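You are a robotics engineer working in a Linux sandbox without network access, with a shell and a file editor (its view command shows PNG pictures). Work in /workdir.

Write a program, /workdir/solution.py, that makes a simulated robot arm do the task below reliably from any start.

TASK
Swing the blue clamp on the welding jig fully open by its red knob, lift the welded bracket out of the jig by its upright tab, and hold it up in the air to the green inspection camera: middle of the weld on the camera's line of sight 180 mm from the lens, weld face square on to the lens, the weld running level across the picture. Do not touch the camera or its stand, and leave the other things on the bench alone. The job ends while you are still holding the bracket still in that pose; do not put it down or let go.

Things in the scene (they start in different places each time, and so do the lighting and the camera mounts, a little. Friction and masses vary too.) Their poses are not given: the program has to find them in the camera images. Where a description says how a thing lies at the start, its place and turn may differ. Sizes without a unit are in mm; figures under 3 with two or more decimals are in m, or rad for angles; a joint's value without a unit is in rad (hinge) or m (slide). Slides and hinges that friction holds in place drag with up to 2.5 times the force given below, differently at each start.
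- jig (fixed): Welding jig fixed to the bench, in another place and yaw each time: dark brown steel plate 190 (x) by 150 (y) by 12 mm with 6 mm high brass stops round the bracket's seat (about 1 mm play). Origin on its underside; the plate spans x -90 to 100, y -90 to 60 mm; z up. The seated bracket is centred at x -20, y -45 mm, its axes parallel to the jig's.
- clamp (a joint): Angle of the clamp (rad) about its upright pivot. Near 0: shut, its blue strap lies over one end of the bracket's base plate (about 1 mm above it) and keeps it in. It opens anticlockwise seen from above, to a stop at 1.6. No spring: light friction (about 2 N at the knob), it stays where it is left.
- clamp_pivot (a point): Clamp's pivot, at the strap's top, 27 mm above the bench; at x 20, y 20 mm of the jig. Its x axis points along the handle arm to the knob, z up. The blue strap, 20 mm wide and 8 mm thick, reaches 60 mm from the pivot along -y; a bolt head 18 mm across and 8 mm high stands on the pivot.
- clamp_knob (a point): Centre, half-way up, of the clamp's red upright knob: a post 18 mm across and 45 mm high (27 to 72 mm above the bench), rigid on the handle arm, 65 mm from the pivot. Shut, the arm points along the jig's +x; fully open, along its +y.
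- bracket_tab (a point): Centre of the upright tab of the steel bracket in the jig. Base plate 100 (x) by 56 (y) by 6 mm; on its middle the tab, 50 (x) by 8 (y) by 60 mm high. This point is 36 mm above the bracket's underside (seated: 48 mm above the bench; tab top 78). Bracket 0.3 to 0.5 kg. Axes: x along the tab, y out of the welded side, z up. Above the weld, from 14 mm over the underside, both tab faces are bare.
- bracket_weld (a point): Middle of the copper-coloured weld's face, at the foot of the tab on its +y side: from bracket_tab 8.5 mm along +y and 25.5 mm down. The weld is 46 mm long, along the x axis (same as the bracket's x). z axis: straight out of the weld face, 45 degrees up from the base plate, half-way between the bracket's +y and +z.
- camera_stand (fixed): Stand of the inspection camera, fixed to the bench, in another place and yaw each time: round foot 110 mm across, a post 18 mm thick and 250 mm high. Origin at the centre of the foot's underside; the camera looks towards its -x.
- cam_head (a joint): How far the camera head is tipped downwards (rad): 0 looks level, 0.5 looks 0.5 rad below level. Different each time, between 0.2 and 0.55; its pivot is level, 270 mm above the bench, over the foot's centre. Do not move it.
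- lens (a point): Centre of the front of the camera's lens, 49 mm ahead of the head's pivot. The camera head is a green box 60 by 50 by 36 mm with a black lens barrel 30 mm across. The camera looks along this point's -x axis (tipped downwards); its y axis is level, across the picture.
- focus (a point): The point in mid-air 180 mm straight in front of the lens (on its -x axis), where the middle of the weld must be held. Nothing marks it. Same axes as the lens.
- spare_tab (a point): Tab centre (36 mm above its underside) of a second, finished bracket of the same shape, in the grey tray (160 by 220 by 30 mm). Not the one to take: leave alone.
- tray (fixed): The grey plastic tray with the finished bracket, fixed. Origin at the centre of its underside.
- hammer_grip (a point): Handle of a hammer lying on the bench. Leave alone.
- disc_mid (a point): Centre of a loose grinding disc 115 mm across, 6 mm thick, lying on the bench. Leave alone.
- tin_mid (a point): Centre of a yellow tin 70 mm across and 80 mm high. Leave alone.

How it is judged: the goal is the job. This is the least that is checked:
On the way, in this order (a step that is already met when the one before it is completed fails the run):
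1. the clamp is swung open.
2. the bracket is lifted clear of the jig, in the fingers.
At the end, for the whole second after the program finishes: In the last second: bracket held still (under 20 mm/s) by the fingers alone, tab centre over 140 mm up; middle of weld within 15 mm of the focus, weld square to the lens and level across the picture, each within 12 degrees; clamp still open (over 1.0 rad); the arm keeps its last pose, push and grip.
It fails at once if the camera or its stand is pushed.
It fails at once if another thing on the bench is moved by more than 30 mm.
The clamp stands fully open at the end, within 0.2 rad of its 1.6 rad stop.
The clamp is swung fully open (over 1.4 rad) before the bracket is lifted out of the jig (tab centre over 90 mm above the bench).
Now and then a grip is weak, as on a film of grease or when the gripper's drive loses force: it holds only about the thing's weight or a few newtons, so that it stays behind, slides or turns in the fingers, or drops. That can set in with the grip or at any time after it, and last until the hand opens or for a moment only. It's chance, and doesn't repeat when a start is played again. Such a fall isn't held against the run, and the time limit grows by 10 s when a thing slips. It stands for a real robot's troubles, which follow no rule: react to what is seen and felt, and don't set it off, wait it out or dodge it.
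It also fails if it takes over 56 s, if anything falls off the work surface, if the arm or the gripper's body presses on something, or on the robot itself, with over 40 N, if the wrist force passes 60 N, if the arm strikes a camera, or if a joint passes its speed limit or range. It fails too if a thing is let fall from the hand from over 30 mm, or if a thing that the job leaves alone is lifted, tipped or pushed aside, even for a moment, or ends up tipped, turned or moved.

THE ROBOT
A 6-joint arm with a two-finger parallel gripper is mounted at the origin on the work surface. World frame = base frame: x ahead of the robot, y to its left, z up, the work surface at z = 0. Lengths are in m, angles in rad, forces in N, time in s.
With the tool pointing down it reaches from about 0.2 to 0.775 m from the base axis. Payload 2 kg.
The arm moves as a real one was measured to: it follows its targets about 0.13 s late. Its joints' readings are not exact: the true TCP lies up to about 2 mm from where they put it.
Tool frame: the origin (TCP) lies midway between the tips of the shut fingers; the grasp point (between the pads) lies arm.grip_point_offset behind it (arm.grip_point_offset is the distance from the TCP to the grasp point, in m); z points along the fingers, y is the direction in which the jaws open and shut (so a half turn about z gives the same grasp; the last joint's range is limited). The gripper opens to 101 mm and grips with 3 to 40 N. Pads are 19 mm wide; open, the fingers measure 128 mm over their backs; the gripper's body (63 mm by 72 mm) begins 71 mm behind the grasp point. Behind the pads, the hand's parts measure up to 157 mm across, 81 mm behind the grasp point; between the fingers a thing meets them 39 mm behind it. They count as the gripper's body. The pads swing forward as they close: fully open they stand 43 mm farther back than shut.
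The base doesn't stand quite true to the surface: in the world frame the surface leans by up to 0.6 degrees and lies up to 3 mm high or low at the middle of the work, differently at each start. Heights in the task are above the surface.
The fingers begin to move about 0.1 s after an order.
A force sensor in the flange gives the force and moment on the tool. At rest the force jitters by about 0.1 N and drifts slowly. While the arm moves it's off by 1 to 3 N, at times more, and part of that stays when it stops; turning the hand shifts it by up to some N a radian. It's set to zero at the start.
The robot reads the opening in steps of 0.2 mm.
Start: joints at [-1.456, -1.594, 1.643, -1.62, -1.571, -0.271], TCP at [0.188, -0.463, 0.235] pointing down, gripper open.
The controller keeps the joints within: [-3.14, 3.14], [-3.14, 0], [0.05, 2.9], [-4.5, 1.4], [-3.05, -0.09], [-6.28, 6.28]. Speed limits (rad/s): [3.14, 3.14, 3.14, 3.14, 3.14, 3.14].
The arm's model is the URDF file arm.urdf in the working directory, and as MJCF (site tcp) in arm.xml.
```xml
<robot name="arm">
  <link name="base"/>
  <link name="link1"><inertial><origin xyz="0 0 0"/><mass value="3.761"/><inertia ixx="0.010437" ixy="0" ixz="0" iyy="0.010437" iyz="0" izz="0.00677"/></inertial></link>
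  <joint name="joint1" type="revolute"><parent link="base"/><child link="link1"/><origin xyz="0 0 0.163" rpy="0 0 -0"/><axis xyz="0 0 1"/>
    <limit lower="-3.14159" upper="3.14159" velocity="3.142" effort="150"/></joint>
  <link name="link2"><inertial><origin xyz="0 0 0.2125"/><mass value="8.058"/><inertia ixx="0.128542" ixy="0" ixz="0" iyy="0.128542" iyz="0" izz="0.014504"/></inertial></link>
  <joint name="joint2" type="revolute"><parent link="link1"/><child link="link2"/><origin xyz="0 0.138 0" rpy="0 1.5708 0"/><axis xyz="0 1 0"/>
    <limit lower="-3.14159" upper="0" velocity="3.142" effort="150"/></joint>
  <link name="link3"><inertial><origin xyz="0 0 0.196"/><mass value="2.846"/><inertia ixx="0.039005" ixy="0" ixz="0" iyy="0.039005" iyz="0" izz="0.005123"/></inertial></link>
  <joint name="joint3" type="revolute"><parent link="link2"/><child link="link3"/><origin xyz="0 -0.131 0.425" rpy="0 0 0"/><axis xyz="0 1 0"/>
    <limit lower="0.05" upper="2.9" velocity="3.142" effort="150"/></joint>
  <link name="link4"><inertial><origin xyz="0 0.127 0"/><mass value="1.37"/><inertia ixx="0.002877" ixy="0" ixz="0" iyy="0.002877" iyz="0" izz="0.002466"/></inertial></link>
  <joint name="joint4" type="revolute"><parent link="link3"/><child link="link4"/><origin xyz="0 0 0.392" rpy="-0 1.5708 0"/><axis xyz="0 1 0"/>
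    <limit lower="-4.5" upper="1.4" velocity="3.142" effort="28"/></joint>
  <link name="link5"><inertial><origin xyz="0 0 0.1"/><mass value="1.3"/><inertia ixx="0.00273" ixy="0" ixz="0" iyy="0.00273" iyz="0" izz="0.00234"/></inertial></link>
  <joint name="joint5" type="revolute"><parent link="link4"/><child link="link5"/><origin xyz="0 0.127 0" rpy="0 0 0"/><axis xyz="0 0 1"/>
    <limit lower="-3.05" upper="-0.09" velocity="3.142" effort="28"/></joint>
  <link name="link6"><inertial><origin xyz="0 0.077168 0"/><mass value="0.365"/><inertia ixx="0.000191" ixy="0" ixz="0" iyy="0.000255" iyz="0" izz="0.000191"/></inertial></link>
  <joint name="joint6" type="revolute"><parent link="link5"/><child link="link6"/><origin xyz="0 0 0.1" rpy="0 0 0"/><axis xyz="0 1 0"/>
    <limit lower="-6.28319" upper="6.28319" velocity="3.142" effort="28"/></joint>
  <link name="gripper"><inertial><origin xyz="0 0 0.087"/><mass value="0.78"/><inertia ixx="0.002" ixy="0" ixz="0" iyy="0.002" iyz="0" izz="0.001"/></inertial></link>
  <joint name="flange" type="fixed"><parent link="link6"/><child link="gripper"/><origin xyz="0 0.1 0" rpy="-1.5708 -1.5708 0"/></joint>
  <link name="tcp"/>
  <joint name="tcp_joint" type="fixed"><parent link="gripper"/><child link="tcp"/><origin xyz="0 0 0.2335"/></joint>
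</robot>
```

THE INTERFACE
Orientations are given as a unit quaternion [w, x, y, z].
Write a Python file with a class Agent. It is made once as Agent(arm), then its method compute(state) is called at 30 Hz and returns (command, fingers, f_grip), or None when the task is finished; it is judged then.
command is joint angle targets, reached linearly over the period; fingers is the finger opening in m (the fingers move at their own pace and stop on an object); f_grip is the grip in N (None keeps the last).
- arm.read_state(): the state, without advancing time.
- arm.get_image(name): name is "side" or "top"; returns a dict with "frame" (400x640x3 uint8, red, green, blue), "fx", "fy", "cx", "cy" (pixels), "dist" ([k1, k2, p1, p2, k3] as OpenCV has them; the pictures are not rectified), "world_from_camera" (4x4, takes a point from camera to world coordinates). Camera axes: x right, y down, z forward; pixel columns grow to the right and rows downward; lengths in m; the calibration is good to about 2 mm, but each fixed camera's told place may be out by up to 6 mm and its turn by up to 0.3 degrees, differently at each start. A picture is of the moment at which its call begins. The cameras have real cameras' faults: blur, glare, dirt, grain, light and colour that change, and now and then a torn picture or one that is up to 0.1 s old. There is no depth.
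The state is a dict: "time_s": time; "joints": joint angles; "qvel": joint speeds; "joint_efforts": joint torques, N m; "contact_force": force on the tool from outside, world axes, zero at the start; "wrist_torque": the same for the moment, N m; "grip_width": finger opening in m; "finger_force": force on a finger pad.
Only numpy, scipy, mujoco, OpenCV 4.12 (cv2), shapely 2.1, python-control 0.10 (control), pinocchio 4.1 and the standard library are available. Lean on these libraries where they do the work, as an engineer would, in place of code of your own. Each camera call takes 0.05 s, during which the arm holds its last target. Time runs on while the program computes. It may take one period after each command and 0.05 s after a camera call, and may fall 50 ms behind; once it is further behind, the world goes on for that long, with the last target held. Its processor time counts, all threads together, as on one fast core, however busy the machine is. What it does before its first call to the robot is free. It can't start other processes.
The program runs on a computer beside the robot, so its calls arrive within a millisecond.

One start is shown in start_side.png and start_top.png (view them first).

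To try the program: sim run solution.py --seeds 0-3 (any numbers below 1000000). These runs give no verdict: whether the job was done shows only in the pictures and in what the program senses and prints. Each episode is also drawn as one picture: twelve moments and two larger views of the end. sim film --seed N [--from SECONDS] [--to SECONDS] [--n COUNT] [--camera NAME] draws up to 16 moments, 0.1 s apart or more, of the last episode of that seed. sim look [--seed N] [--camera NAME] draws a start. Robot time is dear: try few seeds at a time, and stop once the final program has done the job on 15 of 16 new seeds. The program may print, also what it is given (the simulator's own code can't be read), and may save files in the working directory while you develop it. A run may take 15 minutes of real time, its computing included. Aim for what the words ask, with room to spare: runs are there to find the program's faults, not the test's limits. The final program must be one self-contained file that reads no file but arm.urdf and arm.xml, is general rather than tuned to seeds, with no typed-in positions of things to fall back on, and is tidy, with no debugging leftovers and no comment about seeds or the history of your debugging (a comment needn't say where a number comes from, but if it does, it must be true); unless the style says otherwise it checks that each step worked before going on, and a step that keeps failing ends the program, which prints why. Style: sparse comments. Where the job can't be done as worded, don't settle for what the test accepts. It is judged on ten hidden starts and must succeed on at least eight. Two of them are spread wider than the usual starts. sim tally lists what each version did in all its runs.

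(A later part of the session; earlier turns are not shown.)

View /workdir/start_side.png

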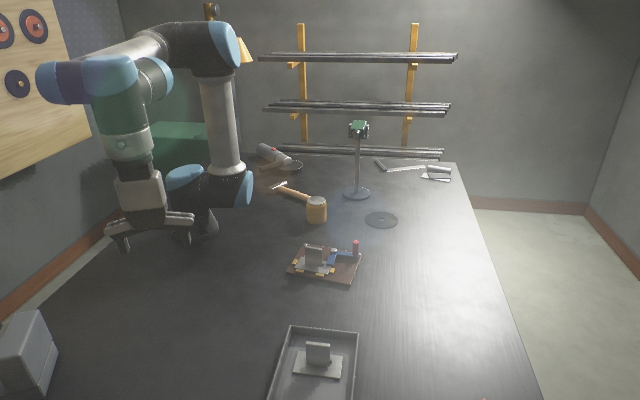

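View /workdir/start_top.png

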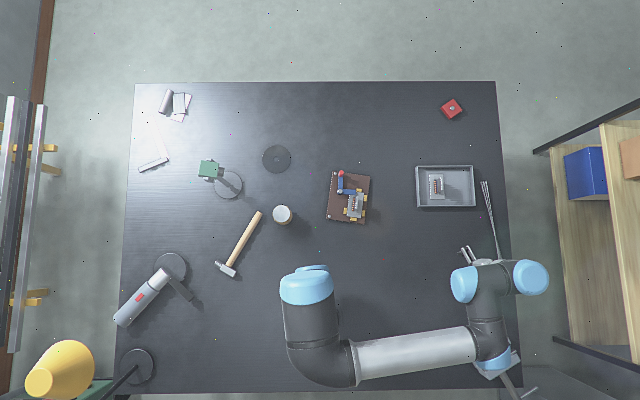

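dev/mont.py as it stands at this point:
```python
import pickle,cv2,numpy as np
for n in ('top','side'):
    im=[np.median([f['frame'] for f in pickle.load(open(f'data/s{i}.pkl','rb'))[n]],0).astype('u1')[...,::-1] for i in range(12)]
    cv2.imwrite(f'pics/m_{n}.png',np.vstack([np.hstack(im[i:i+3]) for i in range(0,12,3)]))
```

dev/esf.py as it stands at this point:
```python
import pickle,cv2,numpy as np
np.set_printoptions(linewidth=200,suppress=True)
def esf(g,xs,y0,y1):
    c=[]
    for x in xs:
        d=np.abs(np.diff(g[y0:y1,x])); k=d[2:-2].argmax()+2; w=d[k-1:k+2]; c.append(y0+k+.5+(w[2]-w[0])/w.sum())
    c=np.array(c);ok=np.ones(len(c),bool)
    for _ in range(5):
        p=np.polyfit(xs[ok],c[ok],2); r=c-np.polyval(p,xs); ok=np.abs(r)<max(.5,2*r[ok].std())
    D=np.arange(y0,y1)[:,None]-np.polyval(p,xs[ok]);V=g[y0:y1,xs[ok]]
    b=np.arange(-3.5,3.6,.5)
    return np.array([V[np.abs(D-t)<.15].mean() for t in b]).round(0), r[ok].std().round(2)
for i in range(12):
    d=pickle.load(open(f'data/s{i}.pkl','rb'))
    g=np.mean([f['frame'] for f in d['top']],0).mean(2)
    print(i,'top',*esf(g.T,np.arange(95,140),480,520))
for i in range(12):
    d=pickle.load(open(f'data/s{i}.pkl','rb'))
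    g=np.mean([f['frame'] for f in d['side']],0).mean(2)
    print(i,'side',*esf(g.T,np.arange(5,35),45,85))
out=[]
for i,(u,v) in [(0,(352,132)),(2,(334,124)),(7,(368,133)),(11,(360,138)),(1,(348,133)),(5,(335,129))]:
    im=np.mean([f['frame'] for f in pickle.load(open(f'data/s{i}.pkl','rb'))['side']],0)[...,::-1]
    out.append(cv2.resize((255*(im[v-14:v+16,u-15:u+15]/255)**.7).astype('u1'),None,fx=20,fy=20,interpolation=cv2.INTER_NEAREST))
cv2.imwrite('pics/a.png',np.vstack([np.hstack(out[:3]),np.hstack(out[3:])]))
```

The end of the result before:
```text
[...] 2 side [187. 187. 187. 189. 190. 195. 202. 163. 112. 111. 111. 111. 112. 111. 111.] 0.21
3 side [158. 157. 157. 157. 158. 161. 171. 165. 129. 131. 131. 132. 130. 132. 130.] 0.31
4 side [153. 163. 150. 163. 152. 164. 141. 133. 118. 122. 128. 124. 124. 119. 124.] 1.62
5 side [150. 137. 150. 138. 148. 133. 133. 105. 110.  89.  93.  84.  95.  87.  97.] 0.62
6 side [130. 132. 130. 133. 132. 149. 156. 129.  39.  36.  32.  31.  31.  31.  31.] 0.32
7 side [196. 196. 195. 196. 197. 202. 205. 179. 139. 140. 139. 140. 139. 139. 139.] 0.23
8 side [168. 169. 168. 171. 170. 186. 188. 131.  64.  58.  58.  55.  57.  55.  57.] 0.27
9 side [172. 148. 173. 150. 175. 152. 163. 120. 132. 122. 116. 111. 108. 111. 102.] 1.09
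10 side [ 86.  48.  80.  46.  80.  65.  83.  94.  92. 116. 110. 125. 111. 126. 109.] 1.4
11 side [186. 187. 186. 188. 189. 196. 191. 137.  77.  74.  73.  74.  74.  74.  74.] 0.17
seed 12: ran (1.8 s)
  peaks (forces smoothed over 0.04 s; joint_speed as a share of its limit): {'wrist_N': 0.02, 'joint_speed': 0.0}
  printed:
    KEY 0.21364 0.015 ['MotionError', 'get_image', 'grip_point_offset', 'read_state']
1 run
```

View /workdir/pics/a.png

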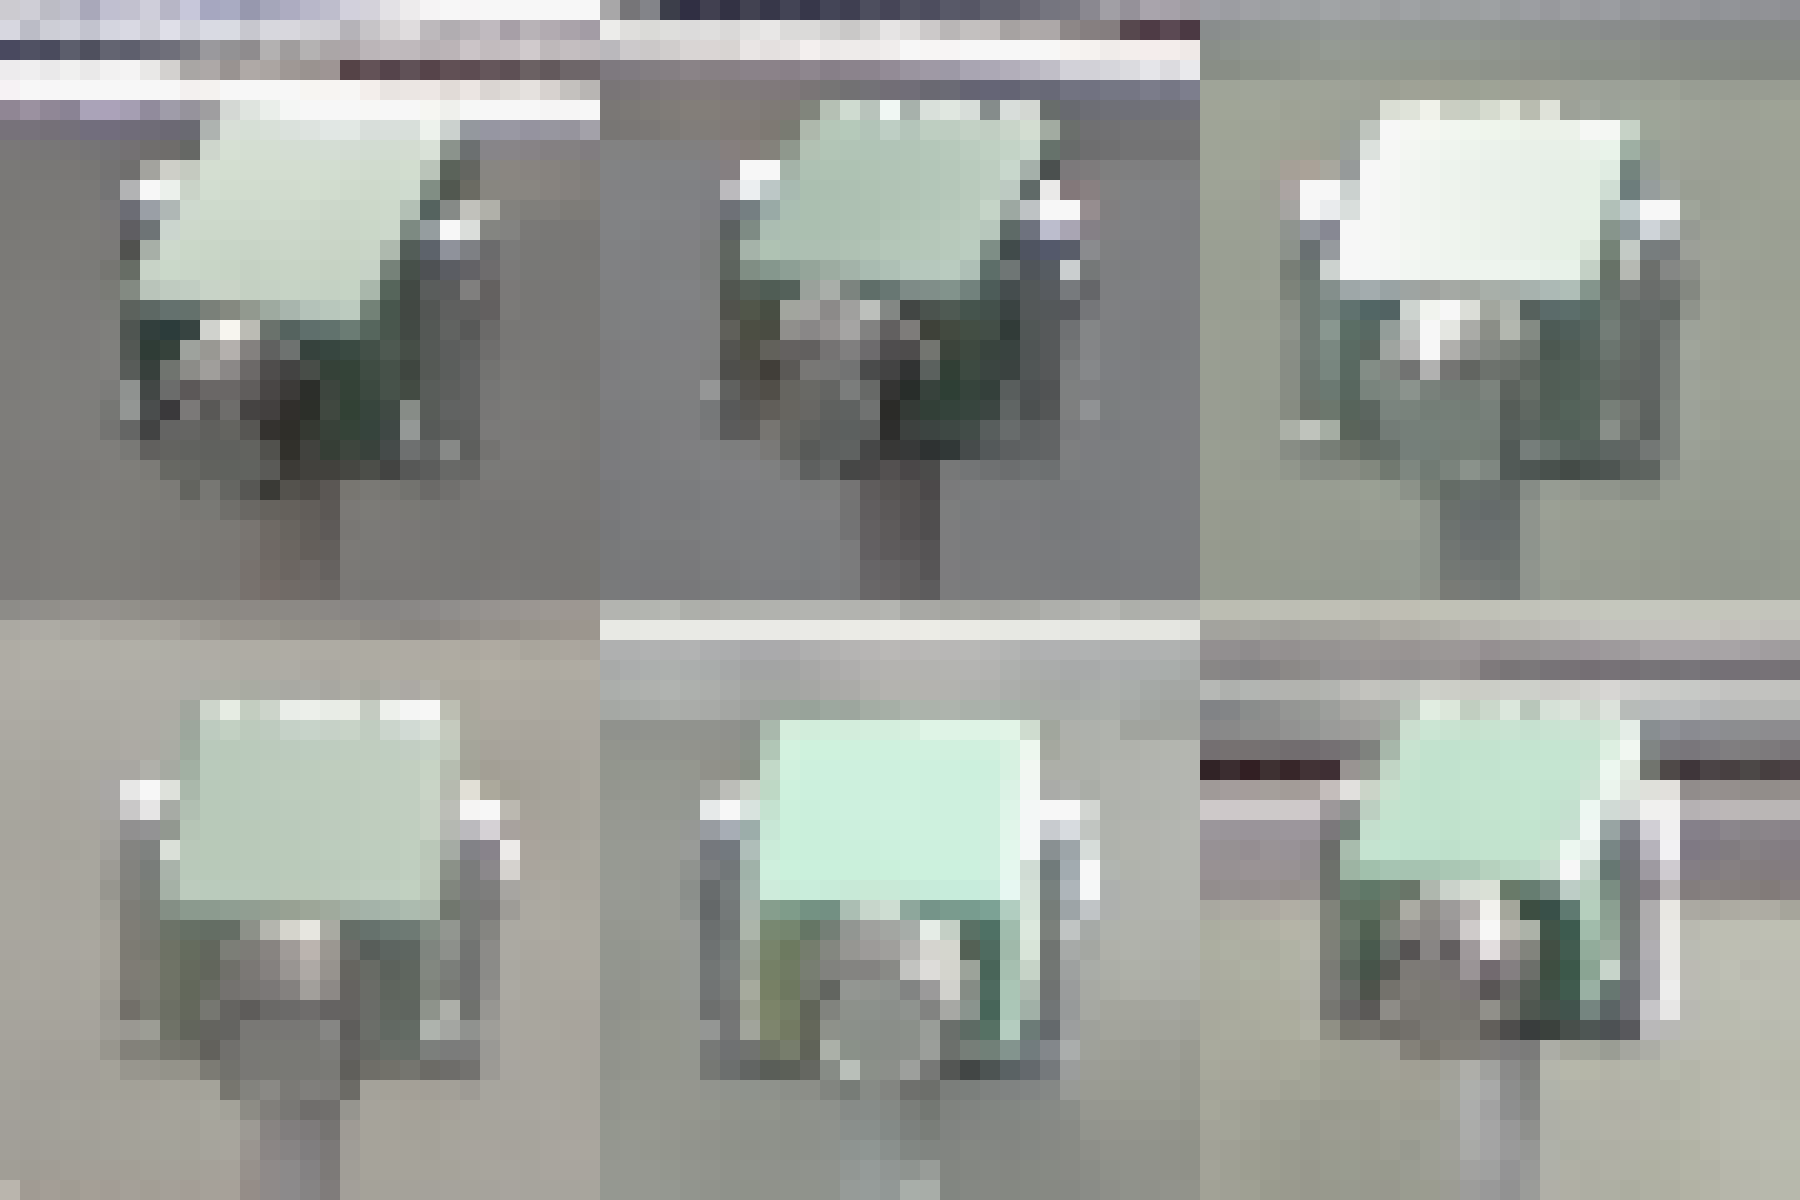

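```bash
cd /workdir; cat > dev/vis.py <<'E'
import cv2
import numpy as np
from scipy.optimize import least_squares
from scipy.spatial.transform import Rotation

cv2.setNumThreads(1)
MM = 1e-3
X, Y, Z = np.eye(3)
YCC = np.array([[.299, .587, .114], [.5, -.419, -.081], [-.169, -.331, .5]], np.float32)
GAMMA = 2.2
BLUR = 0.35
CHROMA = 1.0


def pose(position=(0, 0, 0), turn=(0, 0, 0)):
    T = np.eye(4)
    T[:3, :3] = cv2.Rodrigues(np.array(turn, float))[0]
    T[:3, 3] = position
    return T


def apply(T, points):
    return np.asarray(points) @ T[:3, :3].T + T[:3, 3]


class Solid:
    """Convex prism. Solids are painted in order of their anchors' distance from the eye."""

    def __init__(self, points, anchor):
        self.points, self.anchor = points, anchor

    def at(self, T):
        return Solid(apply(T, self.points), apply(T, self.anchor))


def prism(outline, z, anchor):
    points = np.vstack([np.c_[outline, np.full(len(outline), h)] for h in z])
    return Solid(points * MM, np.array(anchor) * MM)


def box(x, y, z, anchor):
    return prism([(x[0], y[0]), (x[1], y[0]), (x[1], y[1]), (x[0], y[1])], z, anchor)


def cylinder(centre, radius, z, anchor, sides=12):
    a = (np.arange(sides) + .5) * 2 * np.pi / sides
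    radius /= np.sinc(1 / sides)
    return prism(centre + radius * np.c_[np.cos(a), np.sin(a)], z, anchor)

from functools import cache
@cache
def prism_faces(n):
    faces = [np.array([i, (i + 1) % n, n + (i + 1) % n, n + i]) for i in range(n)]
    faces += [np.arange(n)[::-1], np.arange(n, 2 * n)]
    return faces, np.array([f[:3] for f in faces]).T

SH=dict(yi=27,yo=33,yx=9,zt=8,zb=-32,zm=-24,L=30,W=25,H=18,r=15,lx=49,bx=9,r2=15,ls=42)
def stand_model(base, yaw, tilt):
    s=SH
    pivot = pose(base, yaw * Z)
    head = pivot @ pose(turn=-tilt * Y)
    stand = [cylinder((0, 0), 9, (-260, s['zb']), (0, 0, -300), 8),
             box((-s['bx'], s['bx']), (-s['yo'], s['yo']), (s['zb'], s['zm']), (0, 0, -200)),
             box((-s['yx'], s['yx']), (s['yi'], s['yo']), (s['zm'], s['zt']), (0, 1, 0)),
             box((-s['yx'], s['yx']), (-s['yo'], -s['yi']), (s['zm'], s['zt']), (0, -1, 0))]
    lens=head @ pose(turn=-np.pi / 2 * Y)
    return [p.at(pivot) for p in stand] + [
        box((-s['L'], s['L']), (-s['W'], s['W']), (-s['H'], s['H']), (0, 0, 0)).at(head),
        cylinder((0, 0), s['r'], (s['L'], s['ls']), (0, 0, 10)).at(lens),
        cylinder((0, 0), s['r2'], (s['ls'], s['lx']), (0, 0, 12)).at(lens)]


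def bracket_model(T):
    weld = prism([(4, 6), (13, 6), (4, 15)], (-23, 23), (.5, 20, 0))
    return [box((-50, 50), (-28, 28), (0, 6), (0, 0, 0)).at(T),
            box((-25, 25), (-4, 4), (6, 66), (0, 0, 20)).at(T),
            weld.at(T @ pose(turn=np.full(3, 2 * np.pi / 27 ** .5)))]


def jig_model(T, angle):
    fixed = [box((-90, 100), (-90, 60), (0, 12), (-20, -45, -300)),
             box((-81, -71), (-57, -33), (12, 18), (-21, -45, 12)),
             box((31, 41), (-66, -46), (12, 18), (-19, -45, 12)),
             box((-62, -38), (-84, -74), (12, 18), (-20, -46, 12)),
             box((-2, 22), (-84, -74), (12, 18), (-20, -46, 12)),
             box((-62, -38), (-16, -6), (12, 18), (-20, -44, 12)),
             cylinder((-78, 48), 6, (12, 16), (-20, -45, -200), 6),
             cylinder((88, 48), 6, (12, 16), (-20, -45, -200), 6)]
    clamp = [box((-10, 10), (-60, 10), (19, 27), (-20, -45, 20)),
             box((10, 72), (-8, 8), (19, 27), (-20, -45, 19)),
             cylinder((0, 0), 9, (27, 35), (-20, -45, 22), 8),
             cylinder((65, 0), 9, (27, 72), (-20, -45, 23), 8)]
    swing = pose((.02, .02, 0), angle * Z)
    clamp = [Solid(apply(swing, s.points), s.anchor) for s in clamp]
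    return [s.at(T) for s in fixed + clamp] + bracket_model(T @ pose((-.02, -.045, .012)))


class View:
    """Several shots from one fixed camera, merged."""

    def __init__(self, shots):
        frames = np.array([s["frame"] for s in shots])
        small = frames[:, ::4, ::4, 1].astype(np.float32)
        edges = np.diff(small, axis=2).reshape(len(shots), -1)
        agree = np.median(np.atleast_2d(np.corrcoef(edges)), axis=1)
        self.image = frames[agree >= .9 * np.median(agree)].mean(0, dtype=np.float32) / 255
        s = shots[0]
        self.focal, self.centre = np.array([s["fx"], s["fy"]]), np.array([s["cx"], s["cy"]])
        self.dist, self.T = s["dist"], np.array(s["world_from_camera"])

    def project(self, points, T=None):
        T = self.T if T is None else T
        p = (points - T[:3, 3]) @ T[:3, :3]
        x, y = p[..., 0] / p[..., 2], p[..., 1] / p[..., 2]
        k1, k2, p1, p2, k3 = self.dist
        r = x * x + y * y
        k = 1 + r * (k1 + r * (k2 + r * k3)) + 2 * (p1 * y + p2 * x)
        return np.stack([x * k + p2 * r, y * k + p1 * r], -1) * self.focal + self.centre

    def sample(self, image, points):
        return cv2.remap(image, self.project(points).astype(np.float32), None, cv2.INTER_LINEAR,
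                         borderMode=cv2.BORDER_REPLICATE)


class Patch:
    """Part of a view, compared with a drawing whose face colours are fitted to it."""

    def __init__(self, view, points, fine, margin=7):
        self.view, self.fine = view, fine
        uv = view.project(points)
        size = np.array(view.image.shape[1::-1])
        self.corner = np.clip(np.floor(uv.min(0)).astype(int) - margin, 0, size - 8)
        end = np.clip(np.ceil(uv.max(0)).astype(int) + margin, self.corner + 8, size)
        self.seen = view.image[self.corner[1]:end[1], self.corner[0]:end[0]] + .02
        self.light = self.seen ** GAMMA
        self.h, self.w = self.seen.shape[:2]
        self.weight = np.ones((self.h, self.w), np.float32)

    def draw(self, solids, shift):
        labels = np.zeros((self.h * self.fine, self.w * self.fine), np.uint8)
        uv = self.view.project(np.vstack([s.points for s in solids])) + shift - self.corner
        uv = ((uv + .5) * self.fine - .5) * 16
        counts = np.array([len(s.points) // 2 for s in solids])
        first, ends = np.cumsum(np.r_[1, counts + 2]), np.cumsum(np.r_[0, 2 * counts])
        self.faces = first[-1]
        far = np.linalg.norm([s.anchor for s in solids] - self.view.T[:3, 3], axis=1)
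        for i in np.argsort(-far):
            p = uv[ends[i]:ends[i + 1]]
            faces, (a, b, c) = prism_faces(counts[i])
            e, f = p[b] - p[a], p[c] - p[a]
            p = np.rint(p).astype(np.int32)
            for k in np.flatnonzero(e[:, 0] * f[:, 1] < e[:, 1] * f[:, 0]):
                cv2.fillConvexPoly(labels, p[faces[k]], int(first[i] + k), shift=4)
        return labels

    def soften(self, image):
        return cv2.GaussianBlur(image, (0, 0), BLUR).reshape(image.shape)

    def fit_colours(self, labels, spread):
        h, w, n = self.h, self.w, self.fine
        pixel = np.arange(h * w).reshape(h, w).repeat(n, 0).repeat(n, 1)
        cover = np.bincount((pixel * self.faces + labels).ravel(), minlength=h * w * self.faces)
        cover = cover.reshape(h * w, -1)
        shown = np.flatnonzero(np.r_[True, cover[:, 1:].any(0)])
        cover = self.soften(cover[:, shown].reshape(h, w, -1).astype(np.float32) / n ** 2)
        self.spread = spread
        inside = (cover[..., 0] < .8).astype(np.uint8)
        reach = 3 + 2 * int(spread)
        clear = 1 - cv2.dilate(inside, np.ones((reach, reach), np.uint8)).astype(np.float32)
        self.near = cv2.dilate(inside, np.ones((reach + 2, reach + 2), np.uint8)) > 0
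        known = np.dstack([self.light * clear[..., None], clear])
        known = sum(k * cv2.GaussianBlur(known, (0, 0), sx, sigmaY=sy)
                    for k, sx, sy in ((1, 4, .35), (.01, 2, 1), (1e-5, 7, 7)))
        self.behind = cover[..., :1] * known[..., :3] / (known[..., 3:] + 1e-20)
        A = cover[self.near][:, 1:]
        light = self.light[self.near]
        self.basis = A * ((light.mean(1) + .01) ** (1 / GAMMA - 1))[:, None]
        self.palette = np.zeros((256, 3), np.float32)
        want = light - self.behind[self.near]
        level = A @ (A.T @ light.mean(1) / (A.sum(0) + 1e-6)) + self.behind[self.near].mean(1)
        trust = np.ones(len(A), np.float32)
        for _ in range(3):
            gain = (.5 * (level + light.mean(1)) + .003) ** (1 / GAMMA - 1)
            B = A.T * (trust * gain ** 2)
            prior = (B @ light) / (B.sum(1) + 1e-9)[:, None]
            ridge = RIDGE * (prior.mean(1) + .003) ** (2 / GAMMA - 2)
            colours = np.linalg.solve(B @ A + np.diag(ridge), B @ want + ridge[:, None] * prior).clip(0, None)
            drawn = cover[..., 1:] @ colours + self.behind
            level = drawn[self.near].mean(1)
            error = self.compare(drawn)
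            size = np.linalg.norm(error, axis=1)
            self.noise = np.median(size) + .004
            trust = 1 / (1 + (size / (ROB * self.noise)) ** 2)
        self.palette[shown[1:]] = colours
        self.scale = (np.sqrt(trust) / self.noise)[:, None]
        basis = np.zeros_like(cover[..., 1:]); basis[self.near] = A * gain[:, None]
        if spread: basis = cv2.GaussianBlur(basis, (0, 0), spread).reshape(basis.shape)
        self.basis = basis[self.near] * self.scale
        self.ridge = ridge / self.noise ** 2
        self.drawn=drawn
        empty = np.linalg.norm(self.compare(known[..., :3] / (known[..., 3:] + 1e-20)), axis=1)
        self.misfit = size.mean() / (empty.mean() + 1e-6)
        self.cost=np.log1p((size/.04)**2).sum()
        return error * self.scale

    def compare(self, light):
        error = (np.maximum(light, 1e-5) ** (1 / GAMMA) - self.seen) @ YCC.T
        error[..., 1:] = CHROMA*cv2.GaussianBlur(error[..., 1:], (0, 0), 1)
        if self.spread:
            error = cv2.GaussianBlur(error, (0, 0), self.spread)
        return error[self.near]

    def residual(self, labels):
        light = cv2.resize(self.palette.take(labels, 0), (self.w, self.h), interpolation=cv2.INTER_AREA)
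        return self.compare(self.soften(light) + self.behind) * self.scale

    def without_colour(self, J):
        """The part of the Jacobian that no change of face colours can mimic."""
        B, flat = self.basis, J.reshape(len(J), -1)
        return (flat - B @ np.linalg.solve(B.T @ B + np.diag(self.ridge), B.T @ flat)).reshape(-1, J.shape[2])

RIDGE=.05;ROB=2.5
def fit(patches, model, start, steps, schedule, shifts=None, slack=3.):
    """Gauss-Newton fit of model(*p) to the patches; each may also slide by a few pixels."""
    p, steps, n = np.array(start, float), np.array(steps, float), len(start)
    shifts = np.zeros((len(patches), 2)) if shifts is None else shifts.copy()
    for spread in schedule:
        solids = model(*p)
        probes = [(model(*(p + d)), model(*(p - d))) for d in np.diag(steps / 2)]
        H = np.diag(np.r_[np.full(n, .3), np.full(shifts.size, (.5 / slack) ** 2)])
        g = np.r_[np.zeros(n), shifts.ravel() * .5 / slack ** 2]
        for i, (patch, shift) in enumerate(zip(patches, shifts)):
            r = patch.fit_colours(patch.draw(solids, shift), spread).ravel()
            pairs = [((a, shift), (b, shift)) for a, b in probes]
            pairs += [((solids, shift + d), (solids, shift - d)) for d in np.eye(2) / 4]
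            J = np.dstack([patch.residual(patch.draw(*a)) - patch.residual(patch.draw(*b)) for a, b in pairs])
            K = patch.without_colour(J)
            J = J.reshape(K.shape)
            own = np.r_[:n, n + 2 * i, n + 2 * i + 1]
            H[np.ix_(own, own)] += K.T @ J
            g[own] += J.T @ r
        move = np.clip(-1.4*np.linalg.solve(H, g), -1 - 2 * spread, 1 + 2 * spread)
        p += move[:n] * steps
        shifts += move[n:].reshape(-1, 2) / 2
    fit.sd=np.sqrt(np.diag(np.linalg.inv(H)))[:n]*steps
    return p, shifts


def bench_grid(cell, z=0.):
    x, y = np.meshgrid(np.arange(.1, .9, cell), np.arange(-.7, .8, cell))
    return np.dstack([x, y, np.full_like(x, z)])


def peaks(score, grid, count, radius):
    score = score.astype(np.float32)
    for _ in range(count):
        _, v, _, at = cv2.minMaxLoc(score)
        yield grid[at[1], at[0]], v
        cv2.circle(score, at, radius, -1e9, -1)


def stand_guesses(views):
    """Places where both views show a thin upright post with something green on top."""
    grid = bench_grid(.006)
    total = 0
    for view in views:
        image = cv2.GaussianBlur(view.image, (0, 0), .7)
        grey = image @ YCC[0]
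        busy = cv2.blur(np.abs(grey - cv2.blur(grey, (9, 9))), (15, 15)) + .004
        across = np.cross(grid - view.T[:3, 3], Z)
        across *= .016 / np.linalg.norm(across, axis=2, keepdims=True)
        aside = view.project(grid + across + .12 * Z) - view.project(grid + .12 * Z)
        score = 0
        for z in np.linspace(.04, .2, 7):
            uv = view.project(grid + z * Z)
            (mid, norm), (left, _), (right, _) = (
                cv2.split(cv2.remap(np.dstack([grey, busy]), (uv + k * aside).astype(np.float32), None,
                                    cv2.INTER_LINEAR)) for k in (0, -1, 1))
            ridge = np.maximum(np.minimum(mid - left, mid - right), np.minimum(left - mid, right - mid))
            score = score + np.clip(ridge / (norm + 1e-6), 0, 1.5) / 10.5
        green = cv2.blur(image[..., 1] - image[..., ::2].max(2), (7, 7))
        green -= cv2.blur(green, (35, 35))
        score += np.clip(view.sample(green, grid + .275 * Z) / .08, 0, .6)
        total = total + cv2.GaussianBlur(cv2.dilate(score, np.ones((3, 3))), (0, 0), 1)
    return list(peaks(total, grid + .27 * Z, 3, 8))


def jig_guess(top):
    """Best match of the jig's colours, seen from above, over place and yaw."""
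    cell, half = .005, 26
    grid = bench_grid(cell, .018)
    def features(rgb):
        f = rgb @ YCC.T * np.float32([.3, 1, 1])
        return cv2.GaussianBlur(f, (0, 0), .8) - cv2.GaussianBlur(f, (0, 0), 6)
    scene = features(top.sample(cv2.medianBlur(top.image, 3), grid))
    brown, brass, steel, blue, red = (.45, .35, .33), (.9, .75, .4), (.7, .7, .7), (.35, .5, .8), (.9, .35, .35)
    colours = [brown] + [brass] * 5 + [steel] * 2 + [blue, blue, steel, red, steel]
    best = (-1, None)
    for yaw in np.arange(-np.pi, np.pi, .15):
        template = np.full((2 * half + 1, 2 * half + 1, 3), .38, np.float32)
        parts = zip(jig_model(pose(turn=yaw * Z), 0), colours)
        for solid, colour in sorted(parts, key=lambda part: part[0].points[-1, 2]):
            outline = solid.points[:len(solid.points) // 2, :2] / cell + half
            cv2.fillConvexPoly(template, np.int32(outline * 16), colour, shift=4)
        _, score, _, at = cv2.minMaxLoc(cv2.matchTemplate(scene, features(template), cv2.TM_CCOEFF_NORMED))
        if score > best[0]:
            best = (score, np.r_[grid[at[1] + half, at[0] + half, :2], yaw])
    return best
E
cat > dev/t1.py <<'E'
import os;os.environ['OPENBLAS_NUM_THREADS']='1'
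import pickle,time
from vis import *
np.set_printoptions(precision=3,suppress=True,linewidth=200)
def show(ps,S=320):
    return np.hstack([cv2.resize((np.clip(x,0,1)*255).astype('u1')[...,::-1],(S,S),interpolation=cv2.INTER_NEAREST) for p in ps for x in (p.seen,p.drawn**(1/GAMMA))])
CUBE=np.array([[a,b,c] for a in(-1,1) for b in (-1,1) for c in (-1,1)])
if __name__=='__main__':
  A=[];B=[];R={}
  for i in range(13):
    d=pickle.load(open(f'data/s{i}.pkl','rb')); V=[View(d['top']),View(d['side'])]
    t=time.time(); G=stand_guesses(V); t1=time.time(); s,j=jig_guess(V[0]); t2=time.time()
    ps=[Patch(v,np.vstack([s.points for s in jig_model(pose((*j[:2],0),j[2]*Z),0)]),4) for v in V]
    pj,sj=fit(ps,lambda a,b:jig_model(pose((*j[:2],0),a*Z),b),[j[2],0],[.02,.04],[1.5,1.5,1,1,0,0,0]); t3=time.time()
    print(i,[round(g[1],2) for g in G],G[0][0],round(s,2),j,pj,sj.ravel(),np.array([p.misfit for p in ps]))
    B.append(show(ps,480))
    c=G[0][0]
    ps=[Patch(v,c+CUBE*.042,8,5) for v in V]
    for y0 in(1.2,1.6):
      p,sh=fit(ps,lambda a,b:stand_model(c,a,b),[y0,.37],[.06,.06],[1.5,1.5,1,1,.6,.6,0,0,0,0,0,0]);t4=time.time()
      print('   ',p,fit.sd,sh.ravel(),np.array([p.misfit for p in ps]),np.diff([t,t1,t2,t3,t4]))
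    A.append(show(ps,240));R[i]=(c,p,sh,j,pj,sj)
  pickle.dump(R,open('data/fits.pkl','wb'))
  cv2.imwrite('pics/a.png',np.vstack([np.hstack(A[i:i+2]) for i in range(0,12,2)]))
  cv2.imwrite('pics/b.png',np.vstack([B[i] for i in (0,1,5)]))
E
python3 dev/t1.py
```

View /workdir/pics/a.png

View /workdir/pics/b.png

```text
0 [2.79, 2.05, 1.82] [0.502 0.404 0.27 ] 0.87 [ 0.535 -0.215 -0.592] [-0.561 -0.04 ] [-0.855  0.655 -4.425 -2.051] [0.406 0.644]
    [1.229 0.545] [0.002 0.002] [-3.425 -1.842  0.763 -3.001] [0.436 0.367] [0.126 0.383 0.519 0.402]
    [1.346 0.552] [0.002 0.002] [-3.166 -1.939  0.365 -3.028] [0.486 0.375] [0.126 0.383 0.519 0.794]
1 [2.88, 2.15, 1.86] [0.496 0.392 0.27 ] 0.77 [0.535 0.025 0.308] [0.276 0.013] [-0.198 -0.483  1.814  0.596] [0.456 0.404]
    [1.549 0.49 ] [0.002 0.002] [-0.644  1.714  1.106  1.755] [0.345 0.523] [0.118 0.387 0.415 0.391]
    [1.536 0.314] [0.001 0.002] [1.02  1.18  0.119 2.221] [0.401 0.34 ] [0.118 0.387 0.415 0.77 ]
2 [2.95, 1.85, 1.84] [0.442 0.434 0.27 ] 0.84 [ 0.54  -0.08  -0.142] [-0.139  0.062] [ 0.101  1.141 -0.521 -0.672] [0.388 0.467]
    [1.289 0.305] [0.003 0.003] [ 3.76  -7.172  0.463 -1.142] [0.734 0.37 ] [0.112 0.375 0.396 0.39 ]
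    [1.301 0.303] [0.003 0.003] [ 2.197 -5.101  0.354 -1.126] [0.587 0.366] [0.112 0.375 0.396 0.77 ]
3 [2.75, 1.91, 1.82] [0.454 0.44  0.27 ] 0.85 [ 0.585 -0.245  0.158] [0.157 0.017] [-0.069  1.202 -2.113  0.195] [0.41  0.464]
    [1.462 0.323] [0.002 0.002] [-0.24  -5.867  1.386  1.22 ] [0.532 0.276] [0.106 0.389 0.466 0.399]
    [1.56 0.33] [0.003 0.002] [ 1.478 -4.318  1.413  1.19 ] [0.79 0.28] [0.106 0.389 0.466 0.799]
4 [2.43, 1.76, 1.54] [0.514 0.476 0.27 ] 0.84 [ 0.56  -0.19  -0.142] [-0.155  0.051] [-0.119  0.699 -1.784 -2.828] [0.412 0.579]
    [1.539 0.343] [0.003 0.003] [-3.802 -0.373  0.335 -0.345] [0.608 0.311] [0.112 0.38  0.427 0.423]
    [1.56  0.344] [0.003 0.003] [-3.385 -0.109  0.328 -0.349] [0.594 0.311] [0.112 0.38  0.427 0.812]
5 [2.72, 2.08, 1.86] [0.418 0.518 0.27 ] 0.81 [ 0.465 -0.145 -0.142] [-0.086  0.109] [-0.198  1.64  -2.215 -0.021] [0.38  0.439]
    [1.332 0.602] [0.002 0.002] [-5.199 -3.06   1.063 -3.064] [0.356 0.391] [0.109 0.419 0.422 0.399]
    [1.702 0.482] [0.002 0.003] [-3.4   -0.809  1.347 -3.157] [0.479 0.418] [0.109 0.419 0.422 0.806]
6 [2.67, 1.95, 1.94] [0.49  0.428 0.27 ] 0.84 [ 0.465 -0.18   0.158] [0.125 0.096] [-0.068  0.189  1.405 -1.815] [0.356 0.573]
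    [1.41  0.522] [0.003 0.004] [ 4.028 -0.168  0.117 -1.691] [0.395 0.585] [0.115 0.383 0.425 0.397]
    [1.799 0.515] [0.003 0.004] [ 4.286  1.508 -1.068 -1.677] [0.323 0.701] [0.115 0.383 0.425 0.8  ]
7 [2.43, 1.75, 1.73] [0.556 0.356 0.27 ] 0.85 [ 0.47  -0.21  -0.742] [-0.758 -0.041] [ 0.049  0.229 -0.07  -2.266] [0.416 0.476]
    [1.417 0.289] [0.002 0.002] [ 1.657  0.064 -1.117 -0.911] [0.331 0.289] [0.113 0.384 0.51  0.415]
    [1.435 0.267] [0.001 0.002] [ 1.69   0.199 -1.908 -0.955] [0.329 0.279] [0.113 0.384 0.51  0.819]
8 [2.36, 1.94, 1.5] [0.43  0.452 0.27 ] 0.83 [ 0.46  -0.18   0.008] [-0.026 -0.01 ] [ 0.117  0.53  -2.02  -1.194] [0.339 0.611]
    [1.388 0.33 ] [0.002 0.001] [-4.285 -3.906  1.249 -0.922] [0.745 0.224] [0.117 0.374 0.403 0.393]
    [1.381 0.332] [0.002 0.001] [-3.776 -4.173  1.266 -0.937] [0.78  0.225] [0.117 0.374 0.403 0.786]
9 [2.62, 1.75, 1.6] [0.46  0.476 0.27 ] 0.84 [ 0.545 -0.09   0.158] [0.143 0.082] [0.287 0.55  0.786 0.481] [0.388 0.771]
    [1.211 0.244] [0.002 0.003] [-1.053  2.017  2.978 -0.665] [0.706 0.585] [0.111 0.374 0.424 0.405]
    [1.632 0.209] [0.002 0.003] [-0.648  1.174  2.198 -0.582] [0.667 0.549] [0.111 0.374 0.424 0.814]
10 [2.5, 2.03, 1.69] [0.388 0.434 0.27 ] 0.87 [ 0.49  -0.2   -0.292] [-0.32   0.079] [-0.345  1.327 -1.231 -1.842] [0.425 0.504]
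    [1.123 0.328] [0.002 0.003] [ 3.555  0.565  2.689 -2.911] [0.694 0.532] [0.126 0.386 0.47  0.415]
    [1.483 0.337] [0.002 0.002] [ 4.043 -2.614  0.468 -3.108] [0.884 0.332] [0.126 0.386 0.47  0.811]
11 [2.36, 1.87, 1.8] [0.502 0.344 0.27 ] 0.84 [ 0.425 -0.24  -0.442] [-0.411 -0.058] [-1.26   1.475  1.701 -3.127] [0.494 0.513]
    [1.163 0.451] [0.001 0.001] [-0.205 -1.451  2.473 -0.584] [0.637 0.488] [0.116 0.397 0.518 0.46 ]
    [1.593 0.412] [0.001 0.001] [-0.137 -1.336  1.082 -0.95 ] [0.628 0.296] [0.116 0.397 0.518 0.879]
12 [2.79, 2.04, 1.73] [0.43  0.512 0.27 ] 0.82 [ 0.535 -0.015 -0.442] [-0.428  0.01 ] [-0.202  1.232 -2.894 -0.915] [0.435 0.525]
    [1.608 0.698] [0.002 0.003] [-4.573 -0.727  2.147  0.508] [0.409 1.098] [0.118 0.404 0.43  0.399]
    [1.585 0.213] [0.002 0.003] [-1.751 -0.668  0.812  0.257] [0.345 0.597] [0.118 0.404 0.43  0.788]
```

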